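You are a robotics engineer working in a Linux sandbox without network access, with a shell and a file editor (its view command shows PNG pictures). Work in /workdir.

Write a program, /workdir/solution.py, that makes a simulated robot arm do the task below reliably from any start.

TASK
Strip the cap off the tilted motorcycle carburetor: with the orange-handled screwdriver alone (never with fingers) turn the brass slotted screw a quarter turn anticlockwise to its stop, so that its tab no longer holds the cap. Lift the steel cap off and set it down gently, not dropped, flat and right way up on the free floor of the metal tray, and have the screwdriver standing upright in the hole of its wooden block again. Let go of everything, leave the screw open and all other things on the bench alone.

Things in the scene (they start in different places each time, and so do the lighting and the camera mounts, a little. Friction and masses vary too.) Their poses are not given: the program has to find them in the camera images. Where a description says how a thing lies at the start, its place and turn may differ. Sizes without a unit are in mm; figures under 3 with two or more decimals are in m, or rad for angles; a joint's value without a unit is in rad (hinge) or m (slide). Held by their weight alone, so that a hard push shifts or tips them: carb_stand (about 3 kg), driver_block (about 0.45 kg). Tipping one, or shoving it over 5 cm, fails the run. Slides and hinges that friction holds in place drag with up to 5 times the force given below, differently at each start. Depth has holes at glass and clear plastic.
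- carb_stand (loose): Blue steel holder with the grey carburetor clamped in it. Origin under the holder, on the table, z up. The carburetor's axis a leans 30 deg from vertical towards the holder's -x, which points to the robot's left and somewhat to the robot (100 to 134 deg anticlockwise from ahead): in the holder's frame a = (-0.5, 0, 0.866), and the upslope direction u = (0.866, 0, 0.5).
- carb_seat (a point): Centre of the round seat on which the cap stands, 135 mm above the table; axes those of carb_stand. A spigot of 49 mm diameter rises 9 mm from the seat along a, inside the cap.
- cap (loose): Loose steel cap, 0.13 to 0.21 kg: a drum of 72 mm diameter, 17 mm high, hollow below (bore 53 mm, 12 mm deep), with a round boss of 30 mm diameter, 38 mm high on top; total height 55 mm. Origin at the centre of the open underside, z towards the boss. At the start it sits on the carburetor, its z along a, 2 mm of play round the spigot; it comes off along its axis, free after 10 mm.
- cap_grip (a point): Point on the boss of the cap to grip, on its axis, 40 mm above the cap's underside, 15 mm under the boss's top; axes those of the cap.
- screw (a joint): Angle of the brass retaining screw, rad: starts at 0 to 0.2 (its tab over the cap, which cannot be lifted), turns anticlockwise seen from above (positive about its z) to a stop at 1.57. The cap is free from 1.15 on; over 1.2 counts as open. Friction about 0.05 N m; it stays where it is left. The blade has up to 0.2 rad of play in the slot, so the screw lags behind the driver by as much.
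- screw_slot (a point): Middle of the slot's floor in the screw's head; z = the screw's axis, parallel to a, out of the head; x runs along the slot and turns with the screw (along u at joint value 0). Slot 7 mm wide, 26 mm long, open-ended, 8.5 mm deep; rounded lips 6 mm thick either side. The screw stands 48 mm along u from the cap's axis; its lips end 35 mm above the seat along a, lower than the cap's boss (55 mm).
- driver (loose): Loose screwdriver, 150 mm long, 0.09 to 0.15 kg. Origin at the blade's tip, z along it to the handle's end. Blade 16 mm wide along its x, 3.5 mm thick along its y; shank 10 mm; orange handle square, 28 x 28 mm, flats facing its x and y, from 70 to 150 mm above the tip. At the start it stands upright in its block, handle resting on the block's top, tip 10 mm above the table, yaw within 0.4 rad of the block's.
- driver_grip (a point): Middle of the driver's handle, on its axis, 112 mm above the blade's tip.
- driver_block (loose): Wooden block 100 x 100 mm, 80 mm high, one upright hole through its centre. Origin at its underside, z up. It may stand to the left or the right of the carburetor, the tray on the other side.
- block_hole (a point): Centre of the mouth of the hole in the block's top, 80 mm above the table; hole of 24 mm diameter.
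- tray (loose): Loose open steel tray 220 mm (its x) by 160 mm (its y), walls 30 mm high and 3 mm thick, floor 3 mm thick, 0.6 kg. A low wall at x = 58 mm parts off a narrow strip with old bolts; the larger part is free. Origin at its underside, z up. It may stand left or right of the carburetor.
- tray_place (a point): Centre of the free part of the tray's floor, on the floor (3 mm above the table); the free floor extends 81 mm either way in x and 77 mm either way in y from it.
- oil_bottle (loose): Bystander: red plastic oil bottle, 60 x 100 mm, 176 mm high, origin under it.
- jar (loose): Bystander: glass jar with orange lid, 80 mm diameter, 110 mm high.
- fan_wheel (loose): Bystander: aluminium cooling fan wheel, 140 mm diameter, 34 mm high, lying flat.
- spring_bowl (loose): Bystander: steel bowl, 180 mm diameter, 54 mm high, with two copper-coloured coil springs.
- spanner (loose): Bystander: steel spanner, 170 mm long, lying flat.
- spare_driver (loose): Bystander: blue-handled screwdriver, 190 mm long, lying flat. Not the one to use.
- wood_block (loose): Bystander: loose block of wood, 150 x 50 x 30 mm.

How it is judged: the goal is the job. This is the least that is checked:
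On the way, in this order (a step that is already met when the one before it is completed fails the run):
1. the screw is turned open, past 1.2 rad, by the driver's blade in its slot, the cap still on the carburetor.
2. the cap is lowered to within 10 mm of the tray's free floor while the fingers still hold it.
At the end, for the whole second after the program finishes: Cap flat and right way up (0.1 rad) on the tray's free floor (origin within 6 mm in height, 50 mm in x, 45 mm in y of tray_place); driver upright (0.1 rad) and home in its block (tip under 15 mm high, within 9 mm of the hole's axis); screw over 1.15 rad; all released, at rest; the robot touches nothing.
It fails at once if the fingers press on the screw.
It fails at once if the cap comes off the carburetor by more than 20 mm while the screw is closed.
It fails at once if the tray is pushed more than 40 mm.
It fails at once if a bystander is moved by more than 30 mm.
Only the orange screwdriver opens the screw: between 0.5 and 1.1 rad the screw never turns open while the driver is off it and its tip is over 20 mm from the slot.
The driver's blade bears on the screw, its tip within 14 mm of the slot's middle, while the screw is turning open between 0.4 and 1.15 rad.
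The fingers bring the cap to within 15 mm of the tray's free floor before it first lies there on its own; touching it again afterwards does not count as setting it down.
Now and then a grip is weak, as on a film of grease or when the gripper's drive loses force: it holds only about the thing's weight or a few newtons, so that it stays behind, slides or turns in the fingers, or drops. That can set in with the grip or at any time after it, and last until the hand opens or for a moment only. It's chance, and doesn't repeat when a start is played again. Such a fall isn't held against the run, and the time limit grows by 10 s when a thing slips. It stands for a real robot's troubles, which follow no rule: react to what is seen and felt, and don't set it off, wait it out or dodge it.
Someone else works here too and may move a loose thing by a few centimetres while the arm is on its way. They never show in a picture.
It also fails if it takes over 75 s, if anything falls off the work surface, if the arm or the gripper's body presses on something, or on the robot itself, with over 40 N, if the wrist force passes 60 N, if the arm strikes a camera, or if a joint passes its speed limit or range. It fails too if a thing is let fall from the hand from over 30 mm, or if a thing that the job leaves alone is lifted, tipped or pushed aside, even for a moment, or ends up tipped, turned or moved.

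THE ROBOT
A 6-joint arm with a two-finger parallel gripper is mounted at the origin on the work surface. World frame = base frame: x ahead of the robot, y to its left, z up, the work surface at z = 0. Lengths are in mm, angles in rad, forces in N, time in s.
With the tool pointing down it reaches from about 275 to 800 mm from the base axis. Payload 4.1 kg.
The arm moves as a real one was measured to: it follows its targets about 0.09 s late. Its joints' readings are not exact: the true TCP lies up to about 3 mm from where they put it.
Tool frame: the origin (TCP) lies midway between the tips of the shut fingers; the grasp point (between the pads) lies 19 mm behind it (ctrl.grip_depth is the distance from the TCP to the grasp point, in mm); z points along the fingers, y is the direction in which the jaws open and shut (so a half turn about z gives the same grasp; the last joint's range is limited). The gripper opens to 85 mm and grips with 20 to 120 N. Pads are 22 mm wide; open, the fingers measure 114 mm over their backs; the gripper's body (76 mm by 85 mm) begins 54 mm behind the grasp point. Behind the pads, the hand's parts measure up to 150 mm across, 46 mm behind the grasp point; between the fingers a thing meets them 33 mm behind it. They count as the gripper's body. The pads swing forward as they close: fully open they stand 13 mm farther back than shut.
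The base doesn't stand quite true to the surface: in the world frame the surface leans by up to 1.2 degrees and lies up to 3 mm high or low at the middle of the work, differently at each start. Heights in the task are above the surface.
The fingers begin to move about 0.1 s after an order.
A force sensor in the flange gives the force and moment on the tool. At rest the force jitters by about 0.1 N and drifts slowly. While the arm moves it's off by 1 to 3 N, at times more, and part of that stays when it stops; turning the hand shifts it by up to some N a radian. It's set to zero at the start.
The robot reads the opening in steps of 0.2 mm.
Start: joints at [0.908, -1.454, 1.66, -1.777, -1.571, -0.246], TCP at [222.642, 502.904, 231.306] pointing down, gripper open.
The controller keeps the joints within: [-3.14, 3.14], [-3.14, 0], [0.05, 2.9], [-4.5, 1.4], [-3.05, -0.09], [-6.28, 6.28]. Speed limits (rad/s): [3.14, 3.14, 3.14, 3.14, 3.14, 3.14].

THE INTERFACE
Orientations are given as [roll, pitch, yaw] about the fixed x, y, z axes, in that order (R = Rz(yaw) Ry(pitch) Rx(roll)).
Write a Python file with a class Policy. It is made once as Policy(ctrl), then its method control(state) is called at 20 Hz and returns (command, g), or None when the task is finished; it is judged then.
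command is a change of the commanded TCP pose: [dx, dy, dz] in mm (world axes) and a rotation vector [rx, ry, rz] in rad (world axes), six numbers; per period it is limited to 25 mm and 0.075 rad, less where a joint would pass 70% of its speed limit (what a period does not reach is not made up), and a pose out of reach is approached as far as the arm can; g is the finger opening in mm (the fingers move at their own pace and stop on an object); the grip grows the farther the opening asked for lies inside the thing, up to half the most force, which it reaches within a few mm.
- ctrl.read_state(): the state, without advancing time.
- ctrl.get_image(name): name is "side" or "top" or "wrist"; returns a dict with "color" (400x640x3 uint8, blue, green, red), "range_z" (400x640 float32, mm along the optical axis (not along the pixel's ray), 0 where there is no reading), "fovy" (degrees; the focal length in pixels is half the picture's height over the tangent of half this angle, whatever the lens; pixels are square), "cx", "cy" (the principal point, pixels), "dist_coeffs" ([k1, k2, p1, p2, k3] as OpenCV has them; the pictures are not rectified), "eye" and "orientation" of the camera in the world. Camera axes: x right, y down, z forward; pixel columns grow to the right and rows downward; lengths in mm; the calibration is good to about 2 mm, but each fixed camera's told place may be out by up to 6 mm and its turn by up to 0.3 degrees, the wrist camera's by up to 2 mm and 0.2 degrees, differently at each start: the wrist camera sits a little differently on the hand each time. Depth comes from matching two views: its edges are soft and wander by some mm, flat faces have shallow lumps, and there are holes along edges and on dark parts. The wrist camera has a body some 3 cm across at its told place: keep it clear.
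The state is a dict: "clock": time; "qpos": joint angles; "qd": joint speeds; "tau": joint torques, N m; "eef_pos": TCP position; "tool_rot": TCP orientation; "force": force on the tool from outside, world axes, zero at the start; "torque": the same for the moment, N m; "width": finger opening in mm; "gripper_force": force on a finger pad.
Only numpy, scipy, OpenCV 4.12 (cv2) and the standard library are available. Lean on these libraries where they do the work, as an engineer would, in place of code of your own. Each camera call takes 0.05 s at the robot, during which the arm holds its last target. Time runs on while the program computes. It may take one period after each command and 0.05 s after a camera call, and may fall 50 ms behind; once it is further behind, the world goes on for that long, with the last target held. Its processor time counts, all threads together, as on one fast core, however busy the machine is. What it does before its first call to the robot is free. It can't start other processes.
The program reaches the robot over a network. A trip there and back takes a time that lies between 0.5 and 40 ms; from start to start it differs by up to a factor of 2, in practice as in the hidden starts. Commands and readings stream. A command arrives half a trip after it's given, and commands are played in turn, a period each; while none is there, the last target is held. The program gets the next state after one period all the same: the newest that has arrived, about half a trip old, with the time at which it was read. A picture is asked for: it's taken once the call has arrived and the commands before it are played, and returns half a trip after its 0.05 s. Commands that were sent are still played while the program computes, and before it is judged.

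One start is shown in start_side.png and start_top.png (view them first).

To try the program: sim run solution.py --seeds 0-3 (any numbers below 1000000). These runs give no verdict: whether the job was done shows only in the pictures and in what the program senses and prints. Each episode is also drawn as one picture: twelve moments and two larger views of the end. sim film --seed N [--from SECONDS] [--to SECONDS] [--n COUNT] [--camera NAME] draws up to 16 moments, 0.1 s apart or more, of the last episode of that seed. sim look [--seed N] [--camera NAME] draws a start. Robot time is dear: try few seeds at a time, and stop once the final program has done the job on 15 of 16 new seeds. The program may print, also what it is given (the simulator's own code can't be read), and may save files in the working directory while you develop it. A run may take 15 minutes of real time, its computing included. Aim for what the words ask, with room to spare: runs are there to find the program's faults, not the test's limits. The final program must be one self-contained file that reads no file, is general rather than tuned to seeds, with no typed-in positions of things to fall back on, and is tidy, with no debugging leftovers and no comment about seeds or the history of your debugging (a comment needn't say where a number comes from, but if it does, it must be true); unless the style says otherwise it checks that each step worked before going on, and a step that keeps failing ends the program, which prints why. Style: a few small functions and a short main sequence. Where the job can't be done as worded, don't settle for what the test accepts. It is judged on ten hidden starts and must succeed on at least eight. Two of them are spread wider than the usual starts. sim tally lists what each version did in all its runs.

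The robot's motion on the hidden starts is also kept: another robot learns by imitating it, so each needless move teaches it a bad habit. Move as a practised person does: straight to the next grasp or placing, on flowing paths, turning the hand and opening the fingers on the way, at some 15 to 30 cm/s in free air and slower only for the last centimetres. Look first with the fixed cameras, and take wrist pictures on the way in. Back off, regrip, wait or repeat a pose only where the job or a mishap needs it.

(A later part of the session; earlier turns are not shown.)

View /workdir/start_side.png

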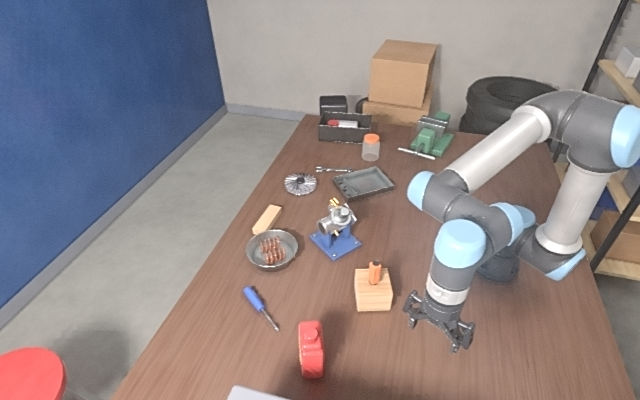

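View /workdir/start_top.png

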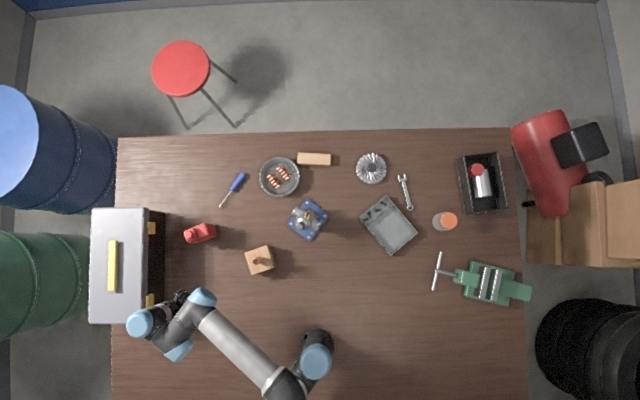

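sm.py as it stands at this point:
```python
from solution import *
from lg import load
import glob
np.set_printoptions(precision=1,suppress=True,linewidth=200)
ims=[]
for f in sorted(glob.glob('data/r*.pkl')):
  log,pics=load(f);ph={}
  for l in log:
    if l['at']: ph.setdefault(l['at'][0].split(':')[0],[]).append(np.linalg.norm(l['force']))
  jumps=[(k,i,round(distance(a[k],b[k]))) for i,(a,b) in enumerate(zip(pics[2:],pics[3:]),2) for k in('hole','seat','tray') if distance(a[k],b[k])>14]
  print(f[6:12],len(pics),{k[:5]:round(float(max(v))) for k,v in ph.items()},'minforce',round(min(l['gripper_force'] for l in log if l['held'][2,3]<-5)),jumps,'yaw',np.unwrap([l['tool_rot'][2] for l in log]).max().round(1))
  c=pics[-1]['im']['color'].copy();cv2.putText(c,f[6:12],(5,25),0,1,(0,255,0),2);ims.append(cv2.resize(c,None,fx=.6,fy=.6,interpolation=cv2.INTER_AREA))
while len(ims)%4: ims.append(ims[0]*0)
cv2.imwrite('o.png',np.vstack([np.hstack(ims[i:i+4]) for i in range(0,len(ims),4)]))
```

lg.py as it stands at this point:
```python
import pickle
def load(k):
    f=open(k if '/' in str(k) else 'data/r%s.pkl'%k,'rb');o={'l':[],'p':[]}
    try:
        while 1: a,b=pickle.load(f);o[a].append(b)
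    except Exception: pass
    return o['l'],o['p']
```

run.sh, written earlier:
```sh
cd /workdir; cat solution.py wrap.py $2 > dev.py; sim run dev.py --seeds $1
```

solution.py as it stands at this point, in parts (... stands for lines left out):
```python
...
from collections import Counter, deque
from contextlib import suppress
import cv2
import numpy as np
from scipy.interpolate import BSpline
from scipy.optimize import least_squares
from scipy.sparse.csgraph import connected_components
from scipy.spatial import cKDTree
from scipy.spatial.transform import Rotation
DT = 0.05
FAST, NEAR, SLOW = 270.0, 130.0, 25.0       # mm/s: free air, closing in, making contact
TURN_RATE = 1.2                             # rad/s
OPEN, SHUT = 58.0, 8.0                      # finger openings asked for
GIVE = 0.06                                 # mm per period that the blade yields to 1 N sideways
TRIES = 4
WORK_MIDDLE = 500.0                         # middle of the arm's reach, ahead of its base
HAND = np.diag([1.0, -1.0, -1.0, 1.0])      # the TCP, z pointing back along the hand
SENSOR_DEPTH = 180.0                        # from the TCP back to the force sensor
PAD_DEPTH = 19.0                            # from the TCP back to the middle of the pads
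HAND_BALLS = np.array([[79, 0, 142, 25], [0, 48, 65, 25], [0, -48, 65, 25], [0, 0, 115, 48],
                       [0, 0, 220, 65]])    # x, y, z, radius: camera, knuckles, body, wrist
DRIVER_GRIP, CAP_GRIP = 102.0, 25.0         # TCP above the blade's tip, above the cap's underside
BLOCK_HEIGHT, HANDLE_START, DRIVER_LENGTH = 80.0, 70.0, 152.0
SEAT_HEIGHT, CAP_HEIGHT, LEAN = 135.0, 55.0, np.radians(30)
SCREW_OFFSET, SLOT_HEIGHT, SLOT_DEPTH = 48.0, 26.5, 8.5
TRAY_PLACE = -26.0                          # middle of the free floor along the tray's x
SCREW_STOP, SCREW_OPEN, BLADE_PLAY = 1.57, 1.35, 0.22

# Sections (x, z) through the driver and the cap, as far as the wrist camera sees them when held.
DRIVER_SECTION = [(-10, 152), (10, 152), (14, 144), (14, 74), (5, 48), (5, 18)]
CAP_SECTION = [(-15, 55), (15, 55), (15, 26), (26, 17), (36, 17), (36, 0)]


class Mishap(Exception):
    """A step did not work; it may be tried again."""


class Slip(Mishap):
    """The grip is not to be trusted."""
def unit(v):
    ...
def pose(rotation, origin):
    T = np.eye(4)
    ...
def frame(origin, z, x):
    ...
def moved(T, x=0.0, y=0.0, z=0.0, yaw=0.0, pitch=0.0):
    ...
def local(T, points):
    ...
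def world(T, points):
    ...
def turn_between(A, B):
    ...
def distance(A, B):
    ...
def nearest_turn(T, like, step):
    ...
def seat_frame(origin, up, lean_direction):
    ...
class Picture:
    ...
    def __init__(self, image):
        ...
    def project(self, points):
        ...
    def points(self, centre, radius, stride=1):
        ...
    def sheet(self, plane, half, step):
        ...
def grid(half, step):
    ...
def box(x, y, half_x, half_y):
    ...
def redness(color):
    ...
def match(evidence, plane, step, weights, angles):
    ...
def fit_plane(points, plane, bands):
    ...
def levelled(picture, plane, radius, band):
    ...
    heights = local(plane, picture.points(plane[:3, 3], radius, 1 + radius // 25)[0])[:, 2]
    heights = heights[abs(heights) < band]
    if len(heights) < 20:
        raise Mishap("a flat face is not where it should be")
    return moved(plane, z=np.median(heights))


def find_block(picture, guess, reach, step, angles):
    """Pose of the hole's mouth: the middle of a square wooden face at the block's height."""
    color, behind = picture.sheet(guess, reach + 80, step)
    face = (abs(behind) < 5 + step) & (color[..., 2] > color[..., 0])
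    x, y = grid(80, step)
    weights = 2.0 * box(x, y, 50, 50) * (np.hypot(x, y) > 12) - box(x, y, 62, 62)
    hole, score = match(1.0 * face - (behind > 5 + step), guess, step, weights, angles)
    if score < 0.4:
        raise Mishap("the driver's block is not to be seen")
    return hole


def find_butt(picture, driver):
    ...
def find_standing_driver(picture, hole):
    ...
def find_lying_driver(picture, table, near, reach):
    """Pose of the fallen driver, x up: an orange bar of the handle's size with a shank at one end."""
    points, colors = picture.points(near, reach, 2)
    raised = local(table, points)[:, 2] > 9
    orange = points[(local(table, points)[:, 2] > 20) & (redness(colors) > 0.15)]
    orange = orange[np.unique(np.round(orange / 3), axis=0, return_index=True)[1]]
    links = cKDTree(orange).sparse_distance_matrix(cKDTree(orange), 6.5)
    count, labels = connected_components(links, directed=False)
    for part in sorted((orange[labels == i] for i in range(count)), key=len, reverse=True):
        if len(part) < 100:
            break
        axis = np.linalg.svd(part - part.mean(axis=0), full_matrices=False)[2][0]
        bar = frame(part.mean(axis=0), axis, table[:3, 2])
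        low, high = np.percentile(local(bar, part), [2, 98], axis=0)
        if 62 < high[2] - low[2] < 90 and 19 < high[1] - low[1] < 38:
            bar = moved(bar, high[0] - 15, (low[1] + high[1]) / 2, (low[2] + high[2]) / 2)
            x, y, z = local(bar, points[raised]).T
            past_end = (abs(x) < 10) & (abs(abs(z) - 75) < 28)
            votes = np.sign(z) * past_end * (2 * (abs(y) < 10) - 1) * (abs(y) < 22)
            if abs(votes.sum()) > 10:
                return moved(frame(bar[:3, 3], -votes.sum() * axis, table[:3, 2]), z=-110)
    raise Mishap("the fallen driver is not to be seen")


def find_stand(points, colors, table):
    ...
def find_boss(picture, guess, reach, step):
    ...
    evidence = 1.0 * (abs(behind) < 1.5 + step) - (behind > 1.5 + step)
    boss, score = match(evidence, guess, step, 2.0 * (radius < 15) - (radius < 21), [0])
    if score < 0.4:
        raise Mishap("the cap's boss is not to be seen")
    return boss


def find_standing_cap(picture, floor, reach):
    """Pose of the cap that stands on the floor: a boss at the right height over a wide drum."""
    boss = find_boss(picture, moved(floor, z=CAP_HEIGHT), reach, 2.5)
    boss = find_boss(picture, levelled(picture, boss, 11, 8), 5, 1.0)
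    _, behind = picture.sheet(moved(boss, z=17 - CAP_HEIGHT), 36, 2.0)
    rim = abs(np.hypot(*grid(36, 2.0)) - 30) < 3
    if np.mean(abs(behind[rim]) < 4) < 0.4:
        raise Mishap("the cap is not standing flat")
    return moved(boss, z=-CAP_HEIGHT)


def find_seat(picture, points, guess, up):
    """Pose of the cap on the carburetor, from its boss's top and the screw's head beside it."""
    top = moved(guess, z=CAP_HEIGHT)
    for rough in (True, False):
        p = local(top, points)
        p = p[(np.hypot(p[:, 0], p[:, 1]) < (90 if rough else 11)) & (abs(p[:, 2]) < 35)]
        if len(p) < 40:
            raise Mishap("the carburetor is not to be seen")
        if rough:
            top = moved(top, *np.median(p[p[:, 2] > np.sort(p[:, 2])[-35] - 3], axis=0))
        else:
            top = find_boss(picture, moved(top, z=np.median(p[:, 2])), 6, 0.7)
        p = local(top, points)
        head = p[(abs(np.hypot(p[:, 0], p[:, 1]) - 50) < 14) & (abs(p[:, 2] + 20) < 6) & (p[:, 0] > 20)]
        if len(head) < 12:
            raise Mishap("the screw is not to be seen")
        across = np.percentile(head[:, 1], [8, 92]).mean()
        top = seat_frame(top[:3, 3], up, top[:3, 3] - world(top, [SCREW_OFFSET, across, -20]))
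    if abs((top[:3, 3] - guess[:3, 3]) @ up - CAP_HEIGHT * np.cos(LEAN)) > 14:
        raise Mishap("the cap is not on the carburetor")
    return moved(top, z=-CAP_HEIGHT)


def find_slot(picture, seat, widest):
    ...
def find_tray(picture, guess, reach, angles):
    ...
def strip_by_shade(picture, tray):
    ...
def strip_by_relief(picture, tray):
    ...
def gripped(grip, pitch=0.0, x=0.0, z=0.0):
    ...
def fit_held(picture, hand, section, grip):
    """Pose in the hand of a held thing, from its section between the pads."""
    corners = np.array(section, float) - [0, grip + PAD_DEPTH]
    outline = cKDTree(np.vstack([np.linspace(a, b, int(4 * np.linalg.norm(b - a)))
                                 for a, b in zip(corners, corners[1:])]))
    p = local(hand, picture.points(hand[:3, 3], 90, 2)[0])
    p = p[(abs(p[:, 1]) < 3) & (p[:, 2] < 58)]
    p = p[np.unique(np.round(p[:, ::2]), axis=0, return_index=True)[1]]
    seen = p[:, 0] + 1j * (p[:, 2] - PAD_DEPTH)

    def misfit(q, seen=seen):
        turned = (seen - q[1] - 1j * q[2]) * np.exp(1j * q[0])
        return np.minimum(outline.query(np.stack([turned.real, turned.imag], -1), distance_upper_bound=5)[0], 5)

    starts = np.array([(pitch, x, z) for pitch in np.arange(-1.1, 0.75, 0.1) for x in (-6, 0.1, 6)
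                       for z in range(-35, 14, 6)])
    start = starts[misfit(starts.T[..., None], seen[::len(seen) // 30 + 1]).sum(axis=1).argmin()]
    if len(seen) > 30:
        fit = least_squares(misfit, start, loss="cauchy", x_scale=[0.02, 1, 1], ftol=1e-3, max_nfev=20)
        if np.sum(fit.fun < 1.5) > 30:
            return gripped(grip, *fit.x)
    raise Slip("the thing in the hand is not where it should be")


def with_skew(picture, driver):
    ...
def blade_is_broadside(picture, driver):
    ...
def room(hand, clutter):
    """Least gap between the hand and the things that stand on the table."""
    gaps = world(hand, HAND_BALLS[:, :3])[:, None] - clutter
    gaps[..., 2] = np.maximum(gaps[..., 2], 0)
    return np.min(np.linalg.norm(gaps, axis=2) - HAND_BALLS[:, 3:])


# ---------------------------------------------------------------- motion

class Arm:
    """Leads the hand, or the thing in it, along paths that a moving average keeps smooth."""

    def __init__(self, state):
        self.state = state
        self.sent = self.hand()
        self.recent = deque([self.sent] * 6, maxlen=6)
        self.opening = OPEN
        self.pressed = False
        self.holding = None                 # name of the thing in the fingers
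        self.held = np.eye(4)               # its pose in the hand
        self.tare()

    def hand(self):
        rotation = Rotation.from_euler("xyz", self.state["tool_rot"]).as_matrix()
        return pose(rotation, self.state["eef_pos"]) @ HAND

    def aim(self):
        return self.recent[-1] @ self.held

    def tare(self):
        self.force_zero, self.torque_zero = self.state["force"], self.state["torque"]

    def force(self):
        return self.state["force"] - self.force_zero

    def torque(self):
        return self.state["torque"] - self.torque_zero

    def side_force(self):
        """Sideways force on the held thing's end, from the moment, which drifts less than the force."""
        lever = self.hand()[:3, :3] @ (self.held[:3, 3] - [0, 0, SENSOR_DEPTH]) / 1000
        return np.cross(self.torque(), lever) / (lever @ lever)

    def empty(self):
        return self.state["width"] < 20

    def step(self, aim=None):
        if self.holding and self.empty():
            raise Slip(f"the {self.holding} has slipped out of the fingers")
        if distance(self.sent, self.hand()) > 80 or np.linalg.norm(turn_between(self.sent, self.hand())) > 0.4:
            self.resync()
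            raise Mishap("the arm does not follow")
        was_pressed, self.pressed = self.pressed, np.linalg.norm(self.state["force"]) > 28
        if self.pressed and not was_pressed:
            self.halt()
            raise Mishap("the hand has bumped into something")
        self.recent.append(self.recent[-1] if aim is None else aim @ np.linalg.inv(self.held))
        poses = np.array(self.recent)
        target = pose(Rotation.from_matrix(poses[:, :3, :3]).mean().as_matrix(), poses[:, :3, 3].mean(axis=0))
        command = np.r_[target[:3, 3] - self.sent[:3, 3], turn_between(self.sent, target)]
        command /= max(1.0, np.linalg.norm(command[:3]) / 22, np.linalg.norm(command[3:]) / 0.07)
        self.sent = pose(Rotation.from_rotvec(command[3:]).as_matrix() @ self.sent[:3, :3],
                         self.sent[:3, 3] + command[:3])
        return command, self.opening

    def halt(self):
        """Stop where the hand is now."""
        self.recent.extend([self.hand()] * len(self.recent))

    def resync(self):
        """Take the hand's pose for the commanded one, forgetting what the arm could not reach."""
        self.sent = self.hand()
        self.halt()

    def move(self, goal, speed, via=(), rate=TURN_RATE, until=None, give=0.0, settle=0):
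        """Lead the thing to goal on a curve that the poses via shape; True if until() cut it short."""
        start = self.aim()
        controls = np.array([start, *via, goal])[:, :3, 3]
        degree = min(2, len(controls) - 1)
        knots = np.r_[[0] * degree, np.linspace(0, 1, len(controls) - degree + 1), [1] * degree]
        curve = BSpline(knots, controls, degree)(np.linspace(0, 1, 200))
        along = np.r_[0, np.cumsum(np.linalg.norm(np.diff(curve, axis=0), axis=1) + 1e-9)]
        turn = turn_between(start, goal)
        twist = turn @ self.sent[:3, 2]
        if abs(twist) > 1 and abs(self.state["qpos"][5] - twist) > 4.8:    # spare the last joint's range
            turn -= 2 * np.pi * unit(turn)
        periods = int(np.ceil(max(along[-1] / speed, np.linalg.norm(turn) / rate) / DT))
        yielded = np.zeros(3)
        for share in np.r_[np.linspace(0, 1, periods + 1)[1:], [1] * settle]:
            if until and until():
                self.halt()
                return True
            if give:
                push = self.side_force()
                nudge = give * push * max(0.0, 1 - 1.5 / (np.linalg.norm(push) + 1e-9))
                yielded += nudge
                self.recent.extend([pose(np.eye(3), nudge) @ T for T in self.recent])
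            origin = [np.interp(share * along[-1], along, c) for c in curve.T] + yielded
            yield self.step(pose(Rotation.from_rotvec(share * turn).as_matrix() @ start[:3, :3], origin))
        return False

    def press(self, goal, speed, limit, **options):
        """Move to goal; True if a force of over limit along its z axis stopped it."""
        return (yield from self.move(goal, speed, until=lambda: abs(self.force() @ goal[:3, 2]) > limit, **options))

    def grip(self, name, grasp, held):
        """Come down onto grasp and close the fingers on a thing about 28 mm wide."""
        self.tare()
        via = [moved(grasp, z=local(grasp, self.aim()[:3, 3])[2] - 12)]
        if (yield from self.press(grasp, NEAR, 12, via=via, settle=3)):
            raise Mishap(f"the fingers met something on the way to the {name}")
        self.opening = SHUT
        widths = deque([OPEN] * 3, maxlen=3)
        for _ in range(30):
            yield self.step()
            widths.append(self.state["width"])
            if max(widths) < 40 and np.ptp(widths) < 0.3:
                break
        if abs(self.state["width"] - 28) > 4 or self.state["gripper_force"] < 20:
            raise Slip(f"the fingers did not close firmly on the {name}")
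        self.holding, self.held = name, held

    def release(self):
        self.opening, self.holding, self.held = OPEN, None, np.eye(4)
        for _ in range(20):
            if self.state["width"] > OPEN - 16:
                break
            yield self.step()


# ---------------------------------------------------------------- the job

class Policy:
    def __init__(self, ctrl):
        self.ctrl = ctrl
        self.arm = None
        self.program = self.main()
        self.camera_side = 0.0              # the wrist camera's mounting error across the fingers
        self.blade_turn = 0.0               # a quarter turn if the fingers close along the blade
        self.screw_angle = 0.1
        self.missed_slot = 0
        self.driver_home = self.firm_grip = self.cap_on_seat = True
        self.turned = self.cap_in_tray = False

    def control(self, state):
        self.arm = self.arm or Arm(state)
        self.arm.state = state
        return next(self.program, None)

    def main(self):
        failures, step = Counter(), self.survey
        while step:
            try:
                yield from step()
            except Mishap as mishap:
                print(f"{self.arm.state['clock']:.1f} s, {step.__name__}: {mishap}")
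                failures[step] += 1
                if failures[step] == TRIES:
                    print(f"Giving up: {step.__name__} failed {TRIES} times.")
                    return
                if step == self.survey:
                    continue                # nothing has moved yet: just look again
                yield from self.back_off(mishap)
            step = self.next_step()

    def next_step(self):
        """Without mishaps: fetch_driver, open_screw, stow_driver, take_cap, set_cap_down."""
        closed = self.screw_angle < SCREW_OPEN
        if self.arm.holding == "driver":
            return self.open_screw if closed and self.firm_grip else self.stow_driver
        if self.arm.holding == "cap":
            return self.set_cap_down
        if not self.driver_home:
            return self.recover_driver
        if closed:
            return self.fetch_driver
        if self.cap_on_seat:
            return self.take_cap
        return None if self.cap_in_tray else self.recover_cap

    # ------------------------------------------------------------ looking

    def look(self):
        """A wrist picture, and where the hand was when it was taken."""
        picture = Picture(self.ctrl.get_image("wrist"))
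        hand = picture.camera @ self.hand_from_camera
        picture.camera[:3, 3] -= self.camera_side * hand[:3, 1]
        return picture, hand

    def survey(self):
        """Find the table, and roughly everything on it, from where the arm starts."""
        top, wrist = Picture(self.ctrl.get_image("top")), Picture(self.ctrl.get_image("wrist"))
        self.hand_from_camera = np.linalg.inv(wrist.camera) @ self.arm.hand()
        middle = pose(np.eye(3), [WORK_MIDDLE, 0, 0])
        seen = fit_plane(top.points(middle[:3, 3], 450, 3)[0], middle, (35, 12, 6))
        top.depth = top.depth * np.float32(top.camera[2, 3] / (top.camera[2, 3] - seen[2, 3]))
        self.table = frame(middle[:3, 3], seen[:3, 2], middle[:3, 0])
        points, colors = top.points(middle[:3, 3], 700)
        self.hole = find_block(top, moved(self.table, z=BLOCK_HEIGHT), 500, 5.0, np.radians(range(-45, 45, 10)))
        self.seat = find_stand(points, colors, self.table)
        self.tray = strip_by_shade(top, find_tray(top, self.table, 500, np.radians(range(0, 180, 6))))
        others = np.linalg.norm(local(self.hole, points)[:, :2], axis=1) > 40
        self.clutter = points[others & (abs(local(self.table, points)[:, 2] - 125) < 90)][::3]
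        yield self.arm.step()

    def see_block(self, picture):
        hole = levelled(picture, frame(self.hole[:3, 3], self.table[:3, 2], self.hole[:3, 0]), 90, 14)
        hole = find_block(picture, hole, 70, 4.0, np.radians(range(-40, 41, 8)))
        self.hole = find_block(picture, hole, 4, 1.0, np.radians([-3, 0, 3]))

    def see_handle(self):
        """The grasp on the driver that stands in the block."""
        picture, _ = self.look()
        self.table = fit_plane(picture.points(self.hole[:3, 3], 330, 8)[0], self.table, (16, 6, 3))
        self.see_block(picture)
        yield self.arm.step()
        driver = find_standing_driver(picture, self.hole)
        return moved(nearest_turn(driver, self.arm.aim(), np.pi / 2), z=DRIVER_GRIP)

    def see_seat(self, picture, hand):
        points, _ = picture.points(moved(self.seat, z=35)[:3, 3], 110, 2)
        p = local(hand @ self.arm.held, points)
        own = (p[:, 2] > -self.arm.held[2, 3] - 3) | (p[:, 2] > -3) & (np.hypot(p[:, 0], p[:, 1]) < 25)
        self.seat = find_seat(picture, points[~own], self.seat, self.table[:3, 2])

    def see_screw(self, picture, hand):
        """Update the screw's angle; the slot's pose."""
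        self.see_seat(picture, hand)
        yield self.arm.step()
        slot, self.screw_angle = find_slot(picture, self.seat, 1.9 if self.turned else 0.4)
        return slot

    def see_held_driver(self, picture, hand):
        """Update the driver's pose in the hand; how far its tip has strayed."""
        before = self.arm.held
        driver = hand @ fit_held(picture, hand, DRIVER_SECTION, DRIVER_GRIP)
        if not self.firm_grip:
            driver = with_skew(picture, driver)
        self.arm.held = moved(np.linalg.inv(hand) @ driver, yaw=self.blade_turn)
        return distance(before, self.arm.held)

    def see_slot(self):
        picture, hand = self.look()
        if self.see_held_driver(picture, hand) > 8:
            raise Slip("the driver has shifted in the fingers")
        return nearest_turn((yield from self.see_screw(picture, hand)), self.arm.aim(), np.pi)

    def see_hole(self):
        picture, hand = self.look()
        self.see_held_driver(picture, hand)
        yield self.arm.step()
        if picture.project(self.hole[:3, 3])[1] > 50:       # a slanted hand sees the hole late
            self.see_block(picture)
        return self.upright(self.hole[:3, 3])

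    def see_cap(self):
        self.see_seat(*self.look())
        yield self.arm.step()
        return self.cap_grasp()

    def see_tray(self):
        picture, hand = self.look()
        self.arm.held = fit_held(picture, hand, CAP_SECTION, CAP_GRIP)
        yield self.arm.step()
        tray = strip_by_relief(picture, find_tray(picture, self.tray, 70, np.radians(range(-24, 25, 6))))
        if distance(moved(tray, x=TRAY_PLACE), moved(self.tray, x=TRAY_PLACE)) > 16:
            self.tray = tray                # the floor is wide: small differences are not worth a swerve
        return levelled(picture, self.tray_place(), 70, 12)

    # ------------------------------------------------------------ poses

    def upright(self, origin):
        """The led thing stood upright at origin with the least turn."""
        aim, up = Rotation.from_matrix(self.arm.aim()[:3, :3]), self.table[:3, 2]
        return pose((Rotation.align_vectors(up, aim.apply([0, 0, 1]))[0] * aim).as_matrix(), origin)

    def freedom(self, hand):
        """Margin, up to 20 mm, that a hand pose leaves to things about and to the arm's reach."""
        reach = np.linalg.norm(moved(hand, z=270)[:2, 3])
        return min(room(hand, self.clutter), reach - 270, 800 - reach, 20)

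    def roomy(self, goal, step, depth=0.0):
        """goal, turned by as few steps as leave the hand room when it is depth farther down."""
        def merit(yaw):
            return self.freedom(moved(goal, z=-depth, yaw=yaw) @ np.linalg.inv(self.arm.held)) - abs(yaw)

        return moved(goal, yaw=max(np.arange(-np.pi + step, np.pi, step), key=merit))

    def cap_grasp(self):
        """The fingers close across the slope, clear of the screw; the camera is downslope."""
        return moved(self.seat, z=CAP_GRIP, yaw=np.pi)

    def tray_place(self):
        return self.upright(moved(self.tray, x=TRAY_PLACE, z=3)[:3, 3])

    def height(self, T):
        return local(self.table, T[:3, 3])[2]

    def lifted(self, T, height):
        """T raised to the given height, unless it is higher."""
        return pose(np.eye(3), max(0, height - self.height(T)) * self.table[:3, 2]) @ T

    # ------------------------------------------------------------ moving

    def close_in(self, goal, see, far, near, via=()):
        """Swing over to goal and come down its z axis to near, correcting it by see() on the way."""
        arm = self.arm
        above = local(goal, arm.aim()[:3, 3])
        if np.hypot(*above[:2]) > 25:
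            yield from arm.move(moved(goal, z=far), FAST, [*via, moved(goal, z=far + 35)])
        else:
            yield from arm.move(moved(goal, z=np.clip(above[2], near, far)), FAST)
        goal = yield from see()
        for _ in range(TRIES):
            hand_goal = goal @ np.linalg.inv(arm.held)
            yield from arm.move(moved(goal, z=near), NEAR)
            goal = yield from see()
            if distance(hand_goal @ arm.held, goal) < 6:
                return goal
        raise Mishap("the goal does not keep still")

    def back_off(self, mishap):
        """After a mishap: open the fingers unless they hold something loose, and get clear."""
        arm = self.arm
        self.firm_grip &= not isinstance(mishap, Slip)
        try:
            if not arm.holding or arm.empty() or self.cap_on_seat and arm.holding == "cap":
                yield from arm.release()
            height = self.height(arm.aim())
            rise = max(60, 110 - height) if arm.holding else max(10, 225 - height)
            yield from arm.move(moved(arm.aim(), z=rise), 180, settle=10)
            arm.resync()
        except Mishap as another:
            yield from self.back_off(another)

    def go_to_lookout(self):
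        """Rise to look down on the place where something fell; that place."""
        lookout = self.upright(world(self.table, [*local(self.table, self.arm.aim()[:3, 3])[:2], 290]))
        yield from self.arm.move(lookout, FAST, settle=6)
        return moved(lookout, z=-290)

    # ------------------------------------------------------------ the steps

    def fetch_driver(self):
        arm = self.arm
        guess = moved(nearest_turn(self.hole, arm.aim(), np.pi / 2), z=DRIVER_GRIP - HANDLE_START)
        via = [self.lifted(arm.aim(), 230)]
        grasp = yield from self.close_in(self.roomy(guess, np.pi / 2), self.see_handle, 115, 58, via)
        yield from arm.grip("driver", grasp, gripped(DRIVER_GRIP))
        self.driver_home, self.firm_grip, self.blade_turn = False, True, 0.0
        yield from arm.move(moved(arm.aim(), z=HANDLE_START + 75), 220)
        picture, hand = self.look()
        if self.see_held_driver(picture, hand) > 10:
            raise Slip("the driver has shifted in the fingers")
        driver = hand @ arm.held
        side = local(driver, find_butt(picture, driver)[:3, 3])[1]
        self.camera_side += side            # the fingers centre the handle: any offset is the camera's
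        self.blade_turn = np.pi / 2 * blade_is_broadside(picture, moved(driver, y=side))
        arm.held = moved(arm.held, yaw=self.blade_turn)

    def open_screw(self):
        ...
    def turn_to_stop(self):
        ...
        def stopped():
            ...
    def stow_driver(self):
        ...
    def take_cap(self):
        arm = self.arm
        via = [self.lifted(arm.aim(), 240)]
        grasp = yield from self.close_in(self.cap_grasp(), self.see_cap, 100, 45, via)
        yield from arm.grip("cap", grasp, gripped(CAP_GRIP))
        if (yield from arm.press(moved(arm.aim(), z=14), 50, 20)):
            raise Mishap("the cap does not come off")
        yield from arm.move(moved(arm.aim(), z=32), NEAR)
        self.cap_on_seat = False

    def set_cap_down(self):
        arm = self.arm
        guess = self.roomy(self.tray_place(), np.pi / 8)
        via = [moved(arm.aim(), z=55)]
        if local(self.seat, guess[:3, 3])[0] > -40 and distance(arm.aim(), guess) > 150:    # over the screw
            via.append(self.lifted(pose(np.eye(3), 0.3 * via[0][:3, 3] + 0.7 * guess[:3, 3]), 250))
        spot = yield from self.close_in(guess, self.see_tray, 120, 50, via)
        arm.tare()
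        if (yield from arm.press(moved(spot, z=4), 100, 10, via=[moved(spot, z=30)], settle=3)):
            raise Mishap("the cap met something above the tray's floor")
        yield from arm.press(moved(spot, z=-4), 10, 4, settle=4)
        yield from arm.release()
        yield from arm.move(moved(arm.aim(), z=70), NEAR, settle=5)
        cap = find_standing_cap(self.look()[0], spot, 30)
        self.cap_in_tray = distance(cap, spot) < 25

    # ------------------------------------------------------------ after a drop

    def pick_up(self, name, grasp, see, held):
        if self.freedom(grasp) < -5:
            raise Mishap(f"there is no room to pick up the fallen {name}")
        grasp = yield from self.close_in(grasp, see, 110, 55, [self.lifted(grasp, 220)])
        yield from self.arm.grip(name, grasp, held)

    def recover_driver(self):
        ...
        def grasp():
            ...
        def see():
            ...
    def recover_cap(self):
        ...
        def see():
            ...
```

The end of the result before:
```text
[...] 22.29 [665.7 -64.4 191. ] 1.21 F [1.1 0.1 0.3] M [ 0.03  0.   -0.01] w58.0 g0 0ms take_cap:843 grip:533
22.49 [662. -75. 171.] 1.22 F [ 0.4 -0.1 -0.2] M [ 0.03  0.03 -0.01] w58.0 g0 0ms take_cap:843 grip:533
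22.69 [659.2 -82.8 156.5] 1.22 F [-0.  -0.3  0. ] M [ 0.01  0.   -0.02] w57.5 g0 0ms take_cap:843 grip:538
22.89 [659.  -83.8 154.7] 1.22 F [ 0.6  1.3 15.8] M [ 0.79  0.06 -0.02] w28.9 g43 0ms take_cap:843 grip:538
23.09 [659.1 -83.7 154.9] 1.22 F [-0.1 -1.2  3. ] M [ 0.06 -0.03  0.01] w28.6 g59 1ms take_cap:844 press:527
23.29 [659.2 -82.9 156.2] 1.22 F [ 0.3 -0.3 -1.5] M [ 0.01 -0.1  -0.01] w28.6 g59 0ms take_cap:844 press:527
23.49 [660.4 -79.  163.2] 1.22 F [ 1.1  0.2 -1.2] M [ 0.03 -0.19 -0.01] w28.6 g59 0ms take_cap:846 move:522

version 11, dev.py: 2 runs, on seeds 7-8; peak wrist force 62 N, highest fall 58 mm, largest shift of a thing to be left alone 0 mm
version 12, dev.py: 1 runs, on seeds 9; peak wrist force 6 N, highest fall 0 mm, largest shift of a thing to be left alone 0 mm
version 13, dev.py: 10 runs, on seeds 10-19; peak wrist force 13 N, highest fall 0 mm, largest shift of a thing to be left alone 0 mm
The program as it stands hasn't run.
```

```bash
cd /workdir; python3 - <<'E'
s=open('solution.py').read()
def rep(a,b):
    global s
    assert s.count(a)==1,(s.count(a),a)
    s=s.replace(a,b)
rep("if self.pressed and not was_pressed:","if self.pressed and not was_pressed and aim is not None:")
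rep('''self.state["gripper_force"] < 20:''','''self.state["gripper_force"] < WEAK_GRIP:''')
rep("TRIES = 4\n","WEAK_GRIP = 20.0                            # N on a pad; a sound grip has 60\nTRIES = 4\n")
rep('''    def release(self):''','''    def draw_out(self, legs, seated):
        """Lift by legs of (length, speed); if the grip fails within seated mm, put the thing back."""
        start, pads = self.aim(), deque([WEAK_GRIP] * 4, maxlen=4)

        def failing():
            pads.append(self.state["gripper_force"])
            risen = local(start, (self.hand() @ self.held)[:3, 3])[2]
            return risen < seated and (max(pads) < WEAK_GRIP or self.force() @ start[:3, 2] < -20)

        for length, speed in legs:
            if (yield from self.move(moved(self.aim(), z=length), speed, until=failing)):
                self.holding = None
                yield from self.press(start, 40, 8, settle=5)
                raise Mishap("the grip went weak" if max(pads) < WEAK_GRIP else "the thing does not come free")

    def release(self):''')
rep("yield from arm.move(moved(arm.aim(), z=HANDLE_START + 75), 220)","yield from arm.draw_out([(HANDLE_START + 75, 220)], 50)")
rep('''        if (yield from arm.press(moved(arm.aim(), z=14), 50, 20)):
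            raise Mishap("the cap does not come off")
        yield from arm.move(moved(arm.aim(), z=32), NEAR)
''','''        yield from arm.draw_out([(14, 50), (32, NEAR)], 12)
''')
rep('''            if not arm.holding or arm.empty() or self.cap_on_seat and arm.holding == "cap":''','''            if not arm.holding or arm.empty() or (self.cap_on_seat and arm.holding == "cap"):''')
rep('''                self.holding = None
                yield from self.press(start, 40, 8, settle=5)
''','''                self.holding = None
                self.tare()
                yield from self.press(start, 40, 8, settle=5)
''')
open('solution.py','w').write(s)
E
cat > f3.py <<'E'
_n={}
def _shove(s,name,dx,dy):
    setattr(s,name,pose(np.eye(3),[dx,dy,0])@getattr(s,name))
def FAULT(s,st,r):
    step=s.at[0].split(':')[0] if s.at else ''
    _n[step]=k=_n.get(step,0)+1
    if k==1 and step=='survey': _shove(s,'hole',30,-30);_shove(s,'seat',-25,32);_shove(s,'tray',35,25)
    if k==8 and step=='open_screw': _shove(s,'hole',-35,20)
    if k==8 and step=='stow_driver': _shove(s,'seat',20,-35)
    if any('draw_out' in a for a in s.at):
        _n[step+'d']=j=_n.get(step+'d',0)+1
        if j<9: st2=s.arm.state;_n['weak']=1
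        else: _n['weak']=0
    else: _n['weak']=0
    _n['t']=_n.get('t',0)+1
    if step=='set_cap_down' and k==14: _n['drop']=_n['t']
    if 'drop' in _n and _n['t']<_n['drop']+7: return r[0],33
    return r
_c=Policy.control
def _ctl(s,st):
    if _n.get('weak'): st=dict(st,gripper_force=5.0)
    return _c(s,st)
Policy.control=_ctl
E
rm data/r*.pkl; bash run.sh 20-22 f3.py | grep -v drawn; python3 sm.py
```

View /workdir/o.png

```text
seed 20: ran (37.57 s, 0.11 s of it while the program computed)
  peaks (forces smoothed over 0.04 s; joint_speed as a share of its limit): {'wrist_N': 4.81, 'joint_speed': 0.34}
  printed:
    log 154399
    6.6 s, fetch_driver: the grip went weak
    26.3 s, take_cap: the grip went weak
    30.6 s, set_cap_down: the thing in the hand is not where it should be
    32.7 s, recover_cap: the cap's boss is not to be seen
    33.9 s, recover_cap: the cap's boss is not to be seen
    35.0 s, recover_cap: the cap's boss is not to be seen
    36.1 s, recover_cap: the cap's boss is not to be seen
    Giving up: recover_cap failed 4 times.
    end: screw 1.56 side -0.00 blade 1.6 True False
seed 21: ran (37.2 s)
  peaks (forces smoothed over 0.04 s; joint_speed as a share of its limit): {'wrist_N': 4.58, 'joint_speed': 0.58}
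  printed:
    log 153312
    6.2 s, fetch_driver: the grip went weak
    26.2 s, take_cap: the grip went weak
    30.6 s, set_cap_down: the cap has slipped out of the fingers
    32.5 s, recover_cap: the cap is not standing flat
    33.6 s, recover_cap: the cap's boss is not to be seen
    34.7 s, recover_cap: the cap's boss is not to be seen
    35.8 s, recover_cap: the cap's boss is not to be seen
    Giving up: recover_cap failed 4 times.
    end: screw 1.65 side -0.25 blade 0.0 True False
seed 22: ran (35.47 s, 0.06 s of it while the program computed)
  peaks (forces smoothed over 0.04 s; joint_speed as a share of its limit): {'wrist_N': 4.66, 'joint_speed': 0.31}
  printed:
    log 151663
    4.5 s, fetch_driver: the grip went weak
    9.9 s, open_screw: the carburetor is not to be seen
    24.5 s, take_cap: the grip went weak
    28.9 s, set_cap_down: the cap has slipped out of the fingers
    30.7 s, recover_cap: the cap's boss is not to be seen
    31.9 s, recover_cap: the cap's boss is not to be seen
    33.0 s, recover_cap: the cap's boss is not to be seen
    34.1 s, recover_cap: the cap's boss is not to be seen
    Giving up: recover_cap failed 4 times.
    end: screw 1.56 side -0.25 blade 1.6 True False
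3 run
151663 27 {'surve': 0, 'fetch': 15, 'back_': 5, 'recov': 2, 'open_': 5, 'stow_': 3, 'take_': 4, 'set_c': 4} minforce 0 [('hole', 2, 43), ('hole', 7, 40), ('seat', 9, 33), ('seat', 11, 41), ('hole', 12, 39), ('seat', 15, 40)] yaw 2.9
153312 26 {'surve': 0, 'fetch': 5, 'back_': 3, 'recov': 2, 'open_': 5, 'stow_': 4, 'take_': 3, 'set_c': 3} minforce 0 [('hole', 2, 45), ('hole', 7, 40), ('seat', 8, 33), ('seat', 10, 39), ('hole', 11, 38), ('seat', 14, 39)] yaw 3.4
154399 27 {'surve': 0, 'fetch': 9, 'back_': 6, 'recov': 5, 'open_': 6, 'stow_': 7, 'take_': 19, 'set_c': 6} minforce 0 [('hole', 2, 46), ('hole', 7, 40), ('seat', 8, 36), ('seat', 10, 41), ('hole', 11, 39), ('seat', 14, 40)] yaw 2.8
```

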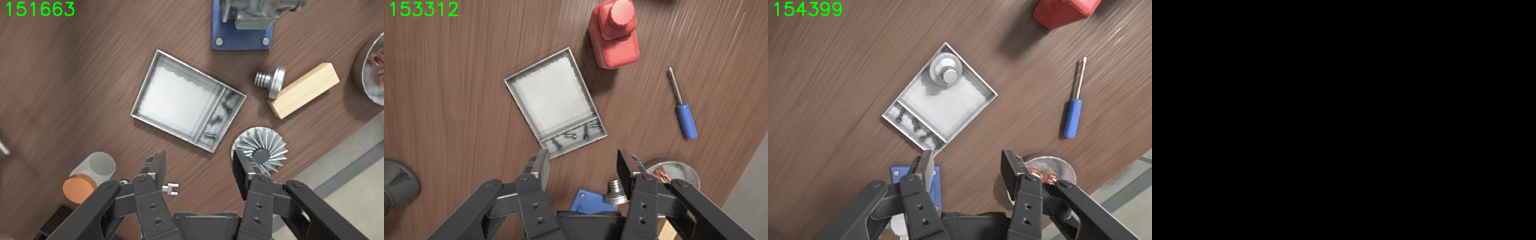

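```bash
cd /workdir; mkdir -p old/c; cp data/r*.pkl old/c/; python3 - <<'E'
s=open('solution.py').read()
def rep(a,b):
    global s
    assert s.count(a)==1,(s.count(a),a)
    s=s.replace(a,b)
rep('''CAP_SECTION = [(-15, 55), (15, 55), (15, 26), (26, 17), (36, 17), (36, 0)]
''','''CAP_SECTION = [(-15, 55), (15, 55), (15, 26), (26, 17), (36, 17), (36, 0)]
CAP_HOLLOW = [(26.5, 0), (26.5, 12), (0, 12)]
''')
rep('''def find_block(''','''def clusters(points, least):
    """The groups of neighbouring points, largest first."""
    tree = cKDTree(points[np.unique(np.round(points / 3), axis=0, return_index=True)[1]])
    count, labels = connected_components(tree.sparse_distance_matrix(tree, 6.5), directed=False)
    groups = (tree.data[labels == i] for i in range(count))
    return sorted((group for group in groups if len(group) >= least), key=len, reverse=True)


def outline(corners):
    """Points along a polyline, ready for distance queries."""
    corners = np.array(corners, float)
    return cKDTree(np.vstack([np.linspace(a, b, int(4 * np.linalg.norm(b - a)))
                              for a, b in zip(corners, corners[1:])]))


def find_block(''')
a=s.index("    orange = orange[np.unique");b=s.index("        axis = np.linalg.svd(part")
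s=s[:a]+"    for part in clusters(orange, 100):\n"+s[b:]
a=s.index("    corners = np.array(section, float) - [0");b=s.index("    p = local(hand, picture.points(hand")
s=s[:a]+"    edge = outline(np.subtract(section, [0, grip + PAD_DEPTH]))\n"+s[b:]
rep("np.minimum(outline.query(","np.minimum(edge.query(")
a=s.index("def find_standing_cap(");b=s.index("def find_seat(")
s=s[:a]+'''def fit_cap(points, guesses):
    """The cap's pose that fits the points best, starting from each guess, and the share that fit."""
    edge = outline(CAP_SECTION + CAP_HOLLOW)
    points = points[::len(points) // 150 + 1]

    def placed(q, guess):
        return guess @ pose(Rotation.from_rotvec([*q[3:] / 40, 0]).as_matrix(), q[:3])

    def misfit(q, guess):
        x, y, z = local(placed(q, guess), points).T
        return edge.query(np.c_[np.hypot(x, y), z])[0]

    fits = [(least_squares(misfit, np.ones(5), args=(guess,), loss="cauchy", f_scale=2, diff_step=0.05,
                           max_nfev=25), guess) for guess in guesses]
    fit, guess = min(fits, key=lambda pair: pair[0].cost)
    return placed(fit.x, guess), np.mean(fit.fun < 2.5)


def find_cap_near(picture, table, cap):
    """Pose of the loose cap, which lies about as given."""
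    points, _ = picture.points(moved(cap, z=25)[:3, 3], 48, 2)
    points = points[local(table, points)[:, 2] > 12]
    cap, share = fit_cap(points, [cap]) if len(points) > 60 else (cap, 0.0)
    if share < 0.6:
        raise Mishap("the cap is not where it should be")
    return cap


def find_fallen_cap(picture, table, near, clutter):
    """Pose of the fallen cap: a grey thing of its height where none stood at the start."""
    points, colors = picture.points(near, 330, 2)
    height = local(table, points)[:, 2]
    tops = points[(abs(height - 60) < 22) & (abs(redness(colors)) < 0.2)]
    tops = tops[cKDTree(clutter[:, :2]).query(tops[:, :2])[0] > 14]
    for part in clusters(tops, 30)[:3]:
        middle = moved(table, *local(table, part.mean(axis=0))[:2], z=30)
        around = points[(np.linalg.norm(points - middle[:3, 3], axis=1) < 55) & (height > 12)]
        guesses = [moved(moved(middle, yaw=yaw, pitch=pitch), z=-20)
                   for pitch in (0.4, 2.1) for yaw in np.arange(0, 2 * np.pi, np.pi / 3)]
        if len(around) > 60:
            with suppress(Mishap):
                return find_cap_near(picture, table, fit_cap(around, guesses)[0])
    raise Mishap("the fallen cap is not to be seen")


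'''+s[b:]
rep('''        cap = find_standing_cap(self.look()[0], spot, 30)
        self.cap_in_tray = distance(cap, spot) < 25
''','''        cap = find_cap_near(self.look()[0], self.table, spot)
        if distance(cap, spot) > 20 or self.incline(cap) > 0.09:
            raise Mishap("the cap does not stand flat in the tray")
        self.cap_in_tray = True
''')
rep('''    def lifted(self''','''    def incline(self, T):
        return np.arccos(np.clip(T[:3, 2] @ self.table[:3, 2], -1, 1))

    def lifted(self''')
a=s.index("    def go_to_lookout(");b=s.index("    # ------------------------------------------------------------ the steps")
s=s[:a]+s[b:]
a=s.index("    def pick_up(")
s=s[:a]+'''    def look_down_on(self, point):
        """A picture from high over point, and the place below; a second search is made with the hand turned."""
        below = self.upright(world(self.table, [*local(self.table, point)[:2], 0]))
        if self.searching:
            below = moved(below, yaw=np.copysign(np.pi / 2, self.arm.state["qpos"][5]))
        self.searching = True
        yield from self.arm.move(moved(below, z=290), FAST, settle=6)
        return self.look()[0], below[:3, 3]

    def pick_up(self, name, thing, grip, find):
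        """Grip a fallen thing, the hand leaning towards its top end as far as there is room."""
        self.searching = False
        incline = self.incline(thing)
        raised = 8 * np.sin(incline) ** 2       # high on a lying thing, to keep the fingers off the table
        side = self.table[:3, 2] if incline > 0.25 else self.arm.aim()[:3, 0]

        def grasp(held):
            return moved(frame(thing[:3, 3], thing[:3, 2], side), x=raised) @ np.linalg.inv(held)

        def see():
            nonlocal thing
            thing = find(self.look()[0], thing)
            yield self.arm.step()
            return grasp(held)

        grips = [gripped(grip, min(lean - incline, 0)) for lean in np.radians([45, 36, 28])]
        held = max(grips, key=lambda option: self.freedom(grasp(option)))
        if incline <= 0.25:
            side = self.roomy(grasp(held), np.pi / 8)[:3, 0]
        if self.freedom(grasp(held)) < -5:
            raise Mishap(f"there is no room to pick up the fallen {name}")
        goal = yield from self.close_in(grasp(held), see, 120, 62, [self.lifted(grasp(held), 220)])
        yield from self.arm.grip(name, goal, moved(held, x=-raised))

    def recover_driver(self):
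        """The driver either fell back into its block, or is picked up aslant so as to be stood in it."""
        def find(picture, driver):
            return find_lying_driver(picture, self.table, moved(driver, z=110)[:3, 3], 140)

        with suppress(Mishap):
            yield from self.see_handle()
            self.driver_home = True
            return
        picture, below = yield from self.look_down_on(self.arm.aim()[:3, 3])
        yield from self.pick_up("driver", find_lying_driver(picture, self.table, below, 330), DRIVER_GRIP - 6, find)
        self.firm_grip, self.blade_turn = False, 0.0
        yield from self.arm.move(self.lifted(self.arm.aim(), 230), FAST)

    def recover_cap(self):
        """The cap either fell back onto its seat, or is picked up from where it lies."""
        arm = self.arm
        with suppress(Mishap):
            yield from self.see_cap()
            self.cap_on_seat = True
            return
        picture, below = yield from self.look_down_on(0.7 * arm.aim()[:3, 3] + 0.3 * self.seat[:3, 3])
        cap = find_fallen_cap(picture, self.table, below, self.clutter)
        if self.incline(cap) > 2.5:
            raise Mishap("the cap lies upside down, where its boss cannot be gripped")
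        yield from self.pick_up("cap", cap, CAP_GRIP, lambda picture, cap: find_cap_near(picture, self.table, cap))
        in_tray = distance(cap, self.tray_place()) < 100 and self.incline(cap) < 1
        yield from arm.move(self.lifted(arm.aim(), 70 if in_tray else 220), FAST)

    def right_cap(self):
        """Stand a cap that is held sideways on its rim, on the bare table, and let it settle upright."""
        arm = self.arm
        bare = [world(self.table, [*local(self.table, self.seat[:3, 3])[:2] + offset, 0])
                for offset in ([-190, 0], [-190, 80], [-190, -80])]
        spot = self.upright(max(bare, key=lambda p: min(np.linalg.norm(p - T[:3, 3]) for T in (self.tray, self.hole))))
        tilt = max(np.arccos(arm.held[2, 2]) - np.radians(52), 0)
        spot = self.roomy(spot, np.pi / 8)
        rim_down = moved(spot, z=36 * np.sin(tilt), pitch=-tilt)
        above = [self.lifted(rim_down, height) for height in (220, self.height(rim_down) + 10, 0)]
        yield from arm.move(above[1], 180, [above[0]])
        arm.tare()
        yield from arm.press(pose(np.eye(3), -8 * self.table[:3, 2]) @ rim_down, 15, 4, settle=4)
        yield from arm.release()
        yield from arm.move(self.lifted(moved(arm.aim(), z=60), 200), 180)
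'''
rep('''            return self.set_cap_down
''','''            return self.set_cap_down if self.arm.held[2, 2] > 0.6 else self.right_cap
''')
rep("self.turned = self.cap_in_tray = False","self.turned = self.cap_in_tray = self.searching = False")
rep('''        above = [self.lifted(rim_down, height) for height in (220, self.height(rim_down) + 10, 0)]
        yield from arm.move(above[1], 180, [above[0]])
''','''        yield from arm.move(self.lifted(rim_down, 70), FAST, [self.lifted(rim_down, 220)])
        yield from arm.move(self.lifted(rim_down, self.height(rim_down) + 10), 100, settle=3)
''')
open('solution.py','w').write(s)
E
cat > t3.py <<'E'
from solution import *
from lg import load
import glob,time
np.set_printoptions(precision=2,suppress=True,linewidth=200)
class C:
    def __init__(s,p):s.p=p
    def get_image(s,n):return s.p[n!='top']['im']
ims=[]
for f in sorted(glob.glob('old/c/r*.pkl'))+['old/d5.pkl','old/d6.pkl']:
  log,pics=load(f);p=Policy(C(pics));p.arm=Arm(log[0]);list(p.survey())
  q=pics[-1];P=Picture(q['im']);table=q['table'];t=time.time();im=P.color.copy()
  try:
    c=find_fallen_cap(P,table,np.r_[P.camera[:2,3],0],p.clutter);pts=P.points(moved(c,z=25)[:3,3],48,2)[0];pts=pts[local(table,pts)[:,2]>12]
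    print(f,c[:3,3],np.degrees(np.arccos(c[:3,2]@table[:3,2])).round(1),fit_cap(pts,[c])[1],time.time()-t)
    a=np.linspace(0,6.28,30)
    for r,z in((36,0),(15,55)):
        u,v,_=P.project(world(c,np.c_[r*np.cos(a),r*np.sin(a),0*a+z]));cv2.polylines(im,[np.int32(np.c_[u,v])],True,(0,255,0))
  except Mishap as e: print(f,e)
  ims.append(im)
log,pics=load('old/c/r151663.pkl');ims.append(pics[9]['im']['color']);print([(i,round(p['st']['clock'],1)) for i,p in enumerate(pics[:13])])
cv2.imwrite('o.png',np.vstack([np.hstack(ims[:3]),np.hstack(ims[3:])]))
E
OMP_NUM_THREADS=1 python3 t3.py
```

View /workdir/o.png

```text
old/c/r151663.pkl [720.94 -19.64  38.6 ] 120.0 0.9041095890410958 0.7993855476379395
old/c/r153312.pkl the fallen cap is not to be seen
old/c/r154399.pkl [426.38 259.29  12.79] 21.8 0.9044117647058824 0.5127847194671631
old/d5.pkl [358.61 437.68  12.86] 0.1 0.9541984732824428 0.4696767330169678
old/d6.pkl [403.45 320.4   13.19] 0.8 0.9477611940298507 0.8510608673095703
[(0, 0.0), (1, 0.0), (2, 2.0), (3, 2.7), (4, 5.9), (5, 6.1), (6, 6.7), (7, 8.6), (8, 9.9), (9, 11.1), (10, 11.8), (11, 16.5), (12, 17.9)]
```

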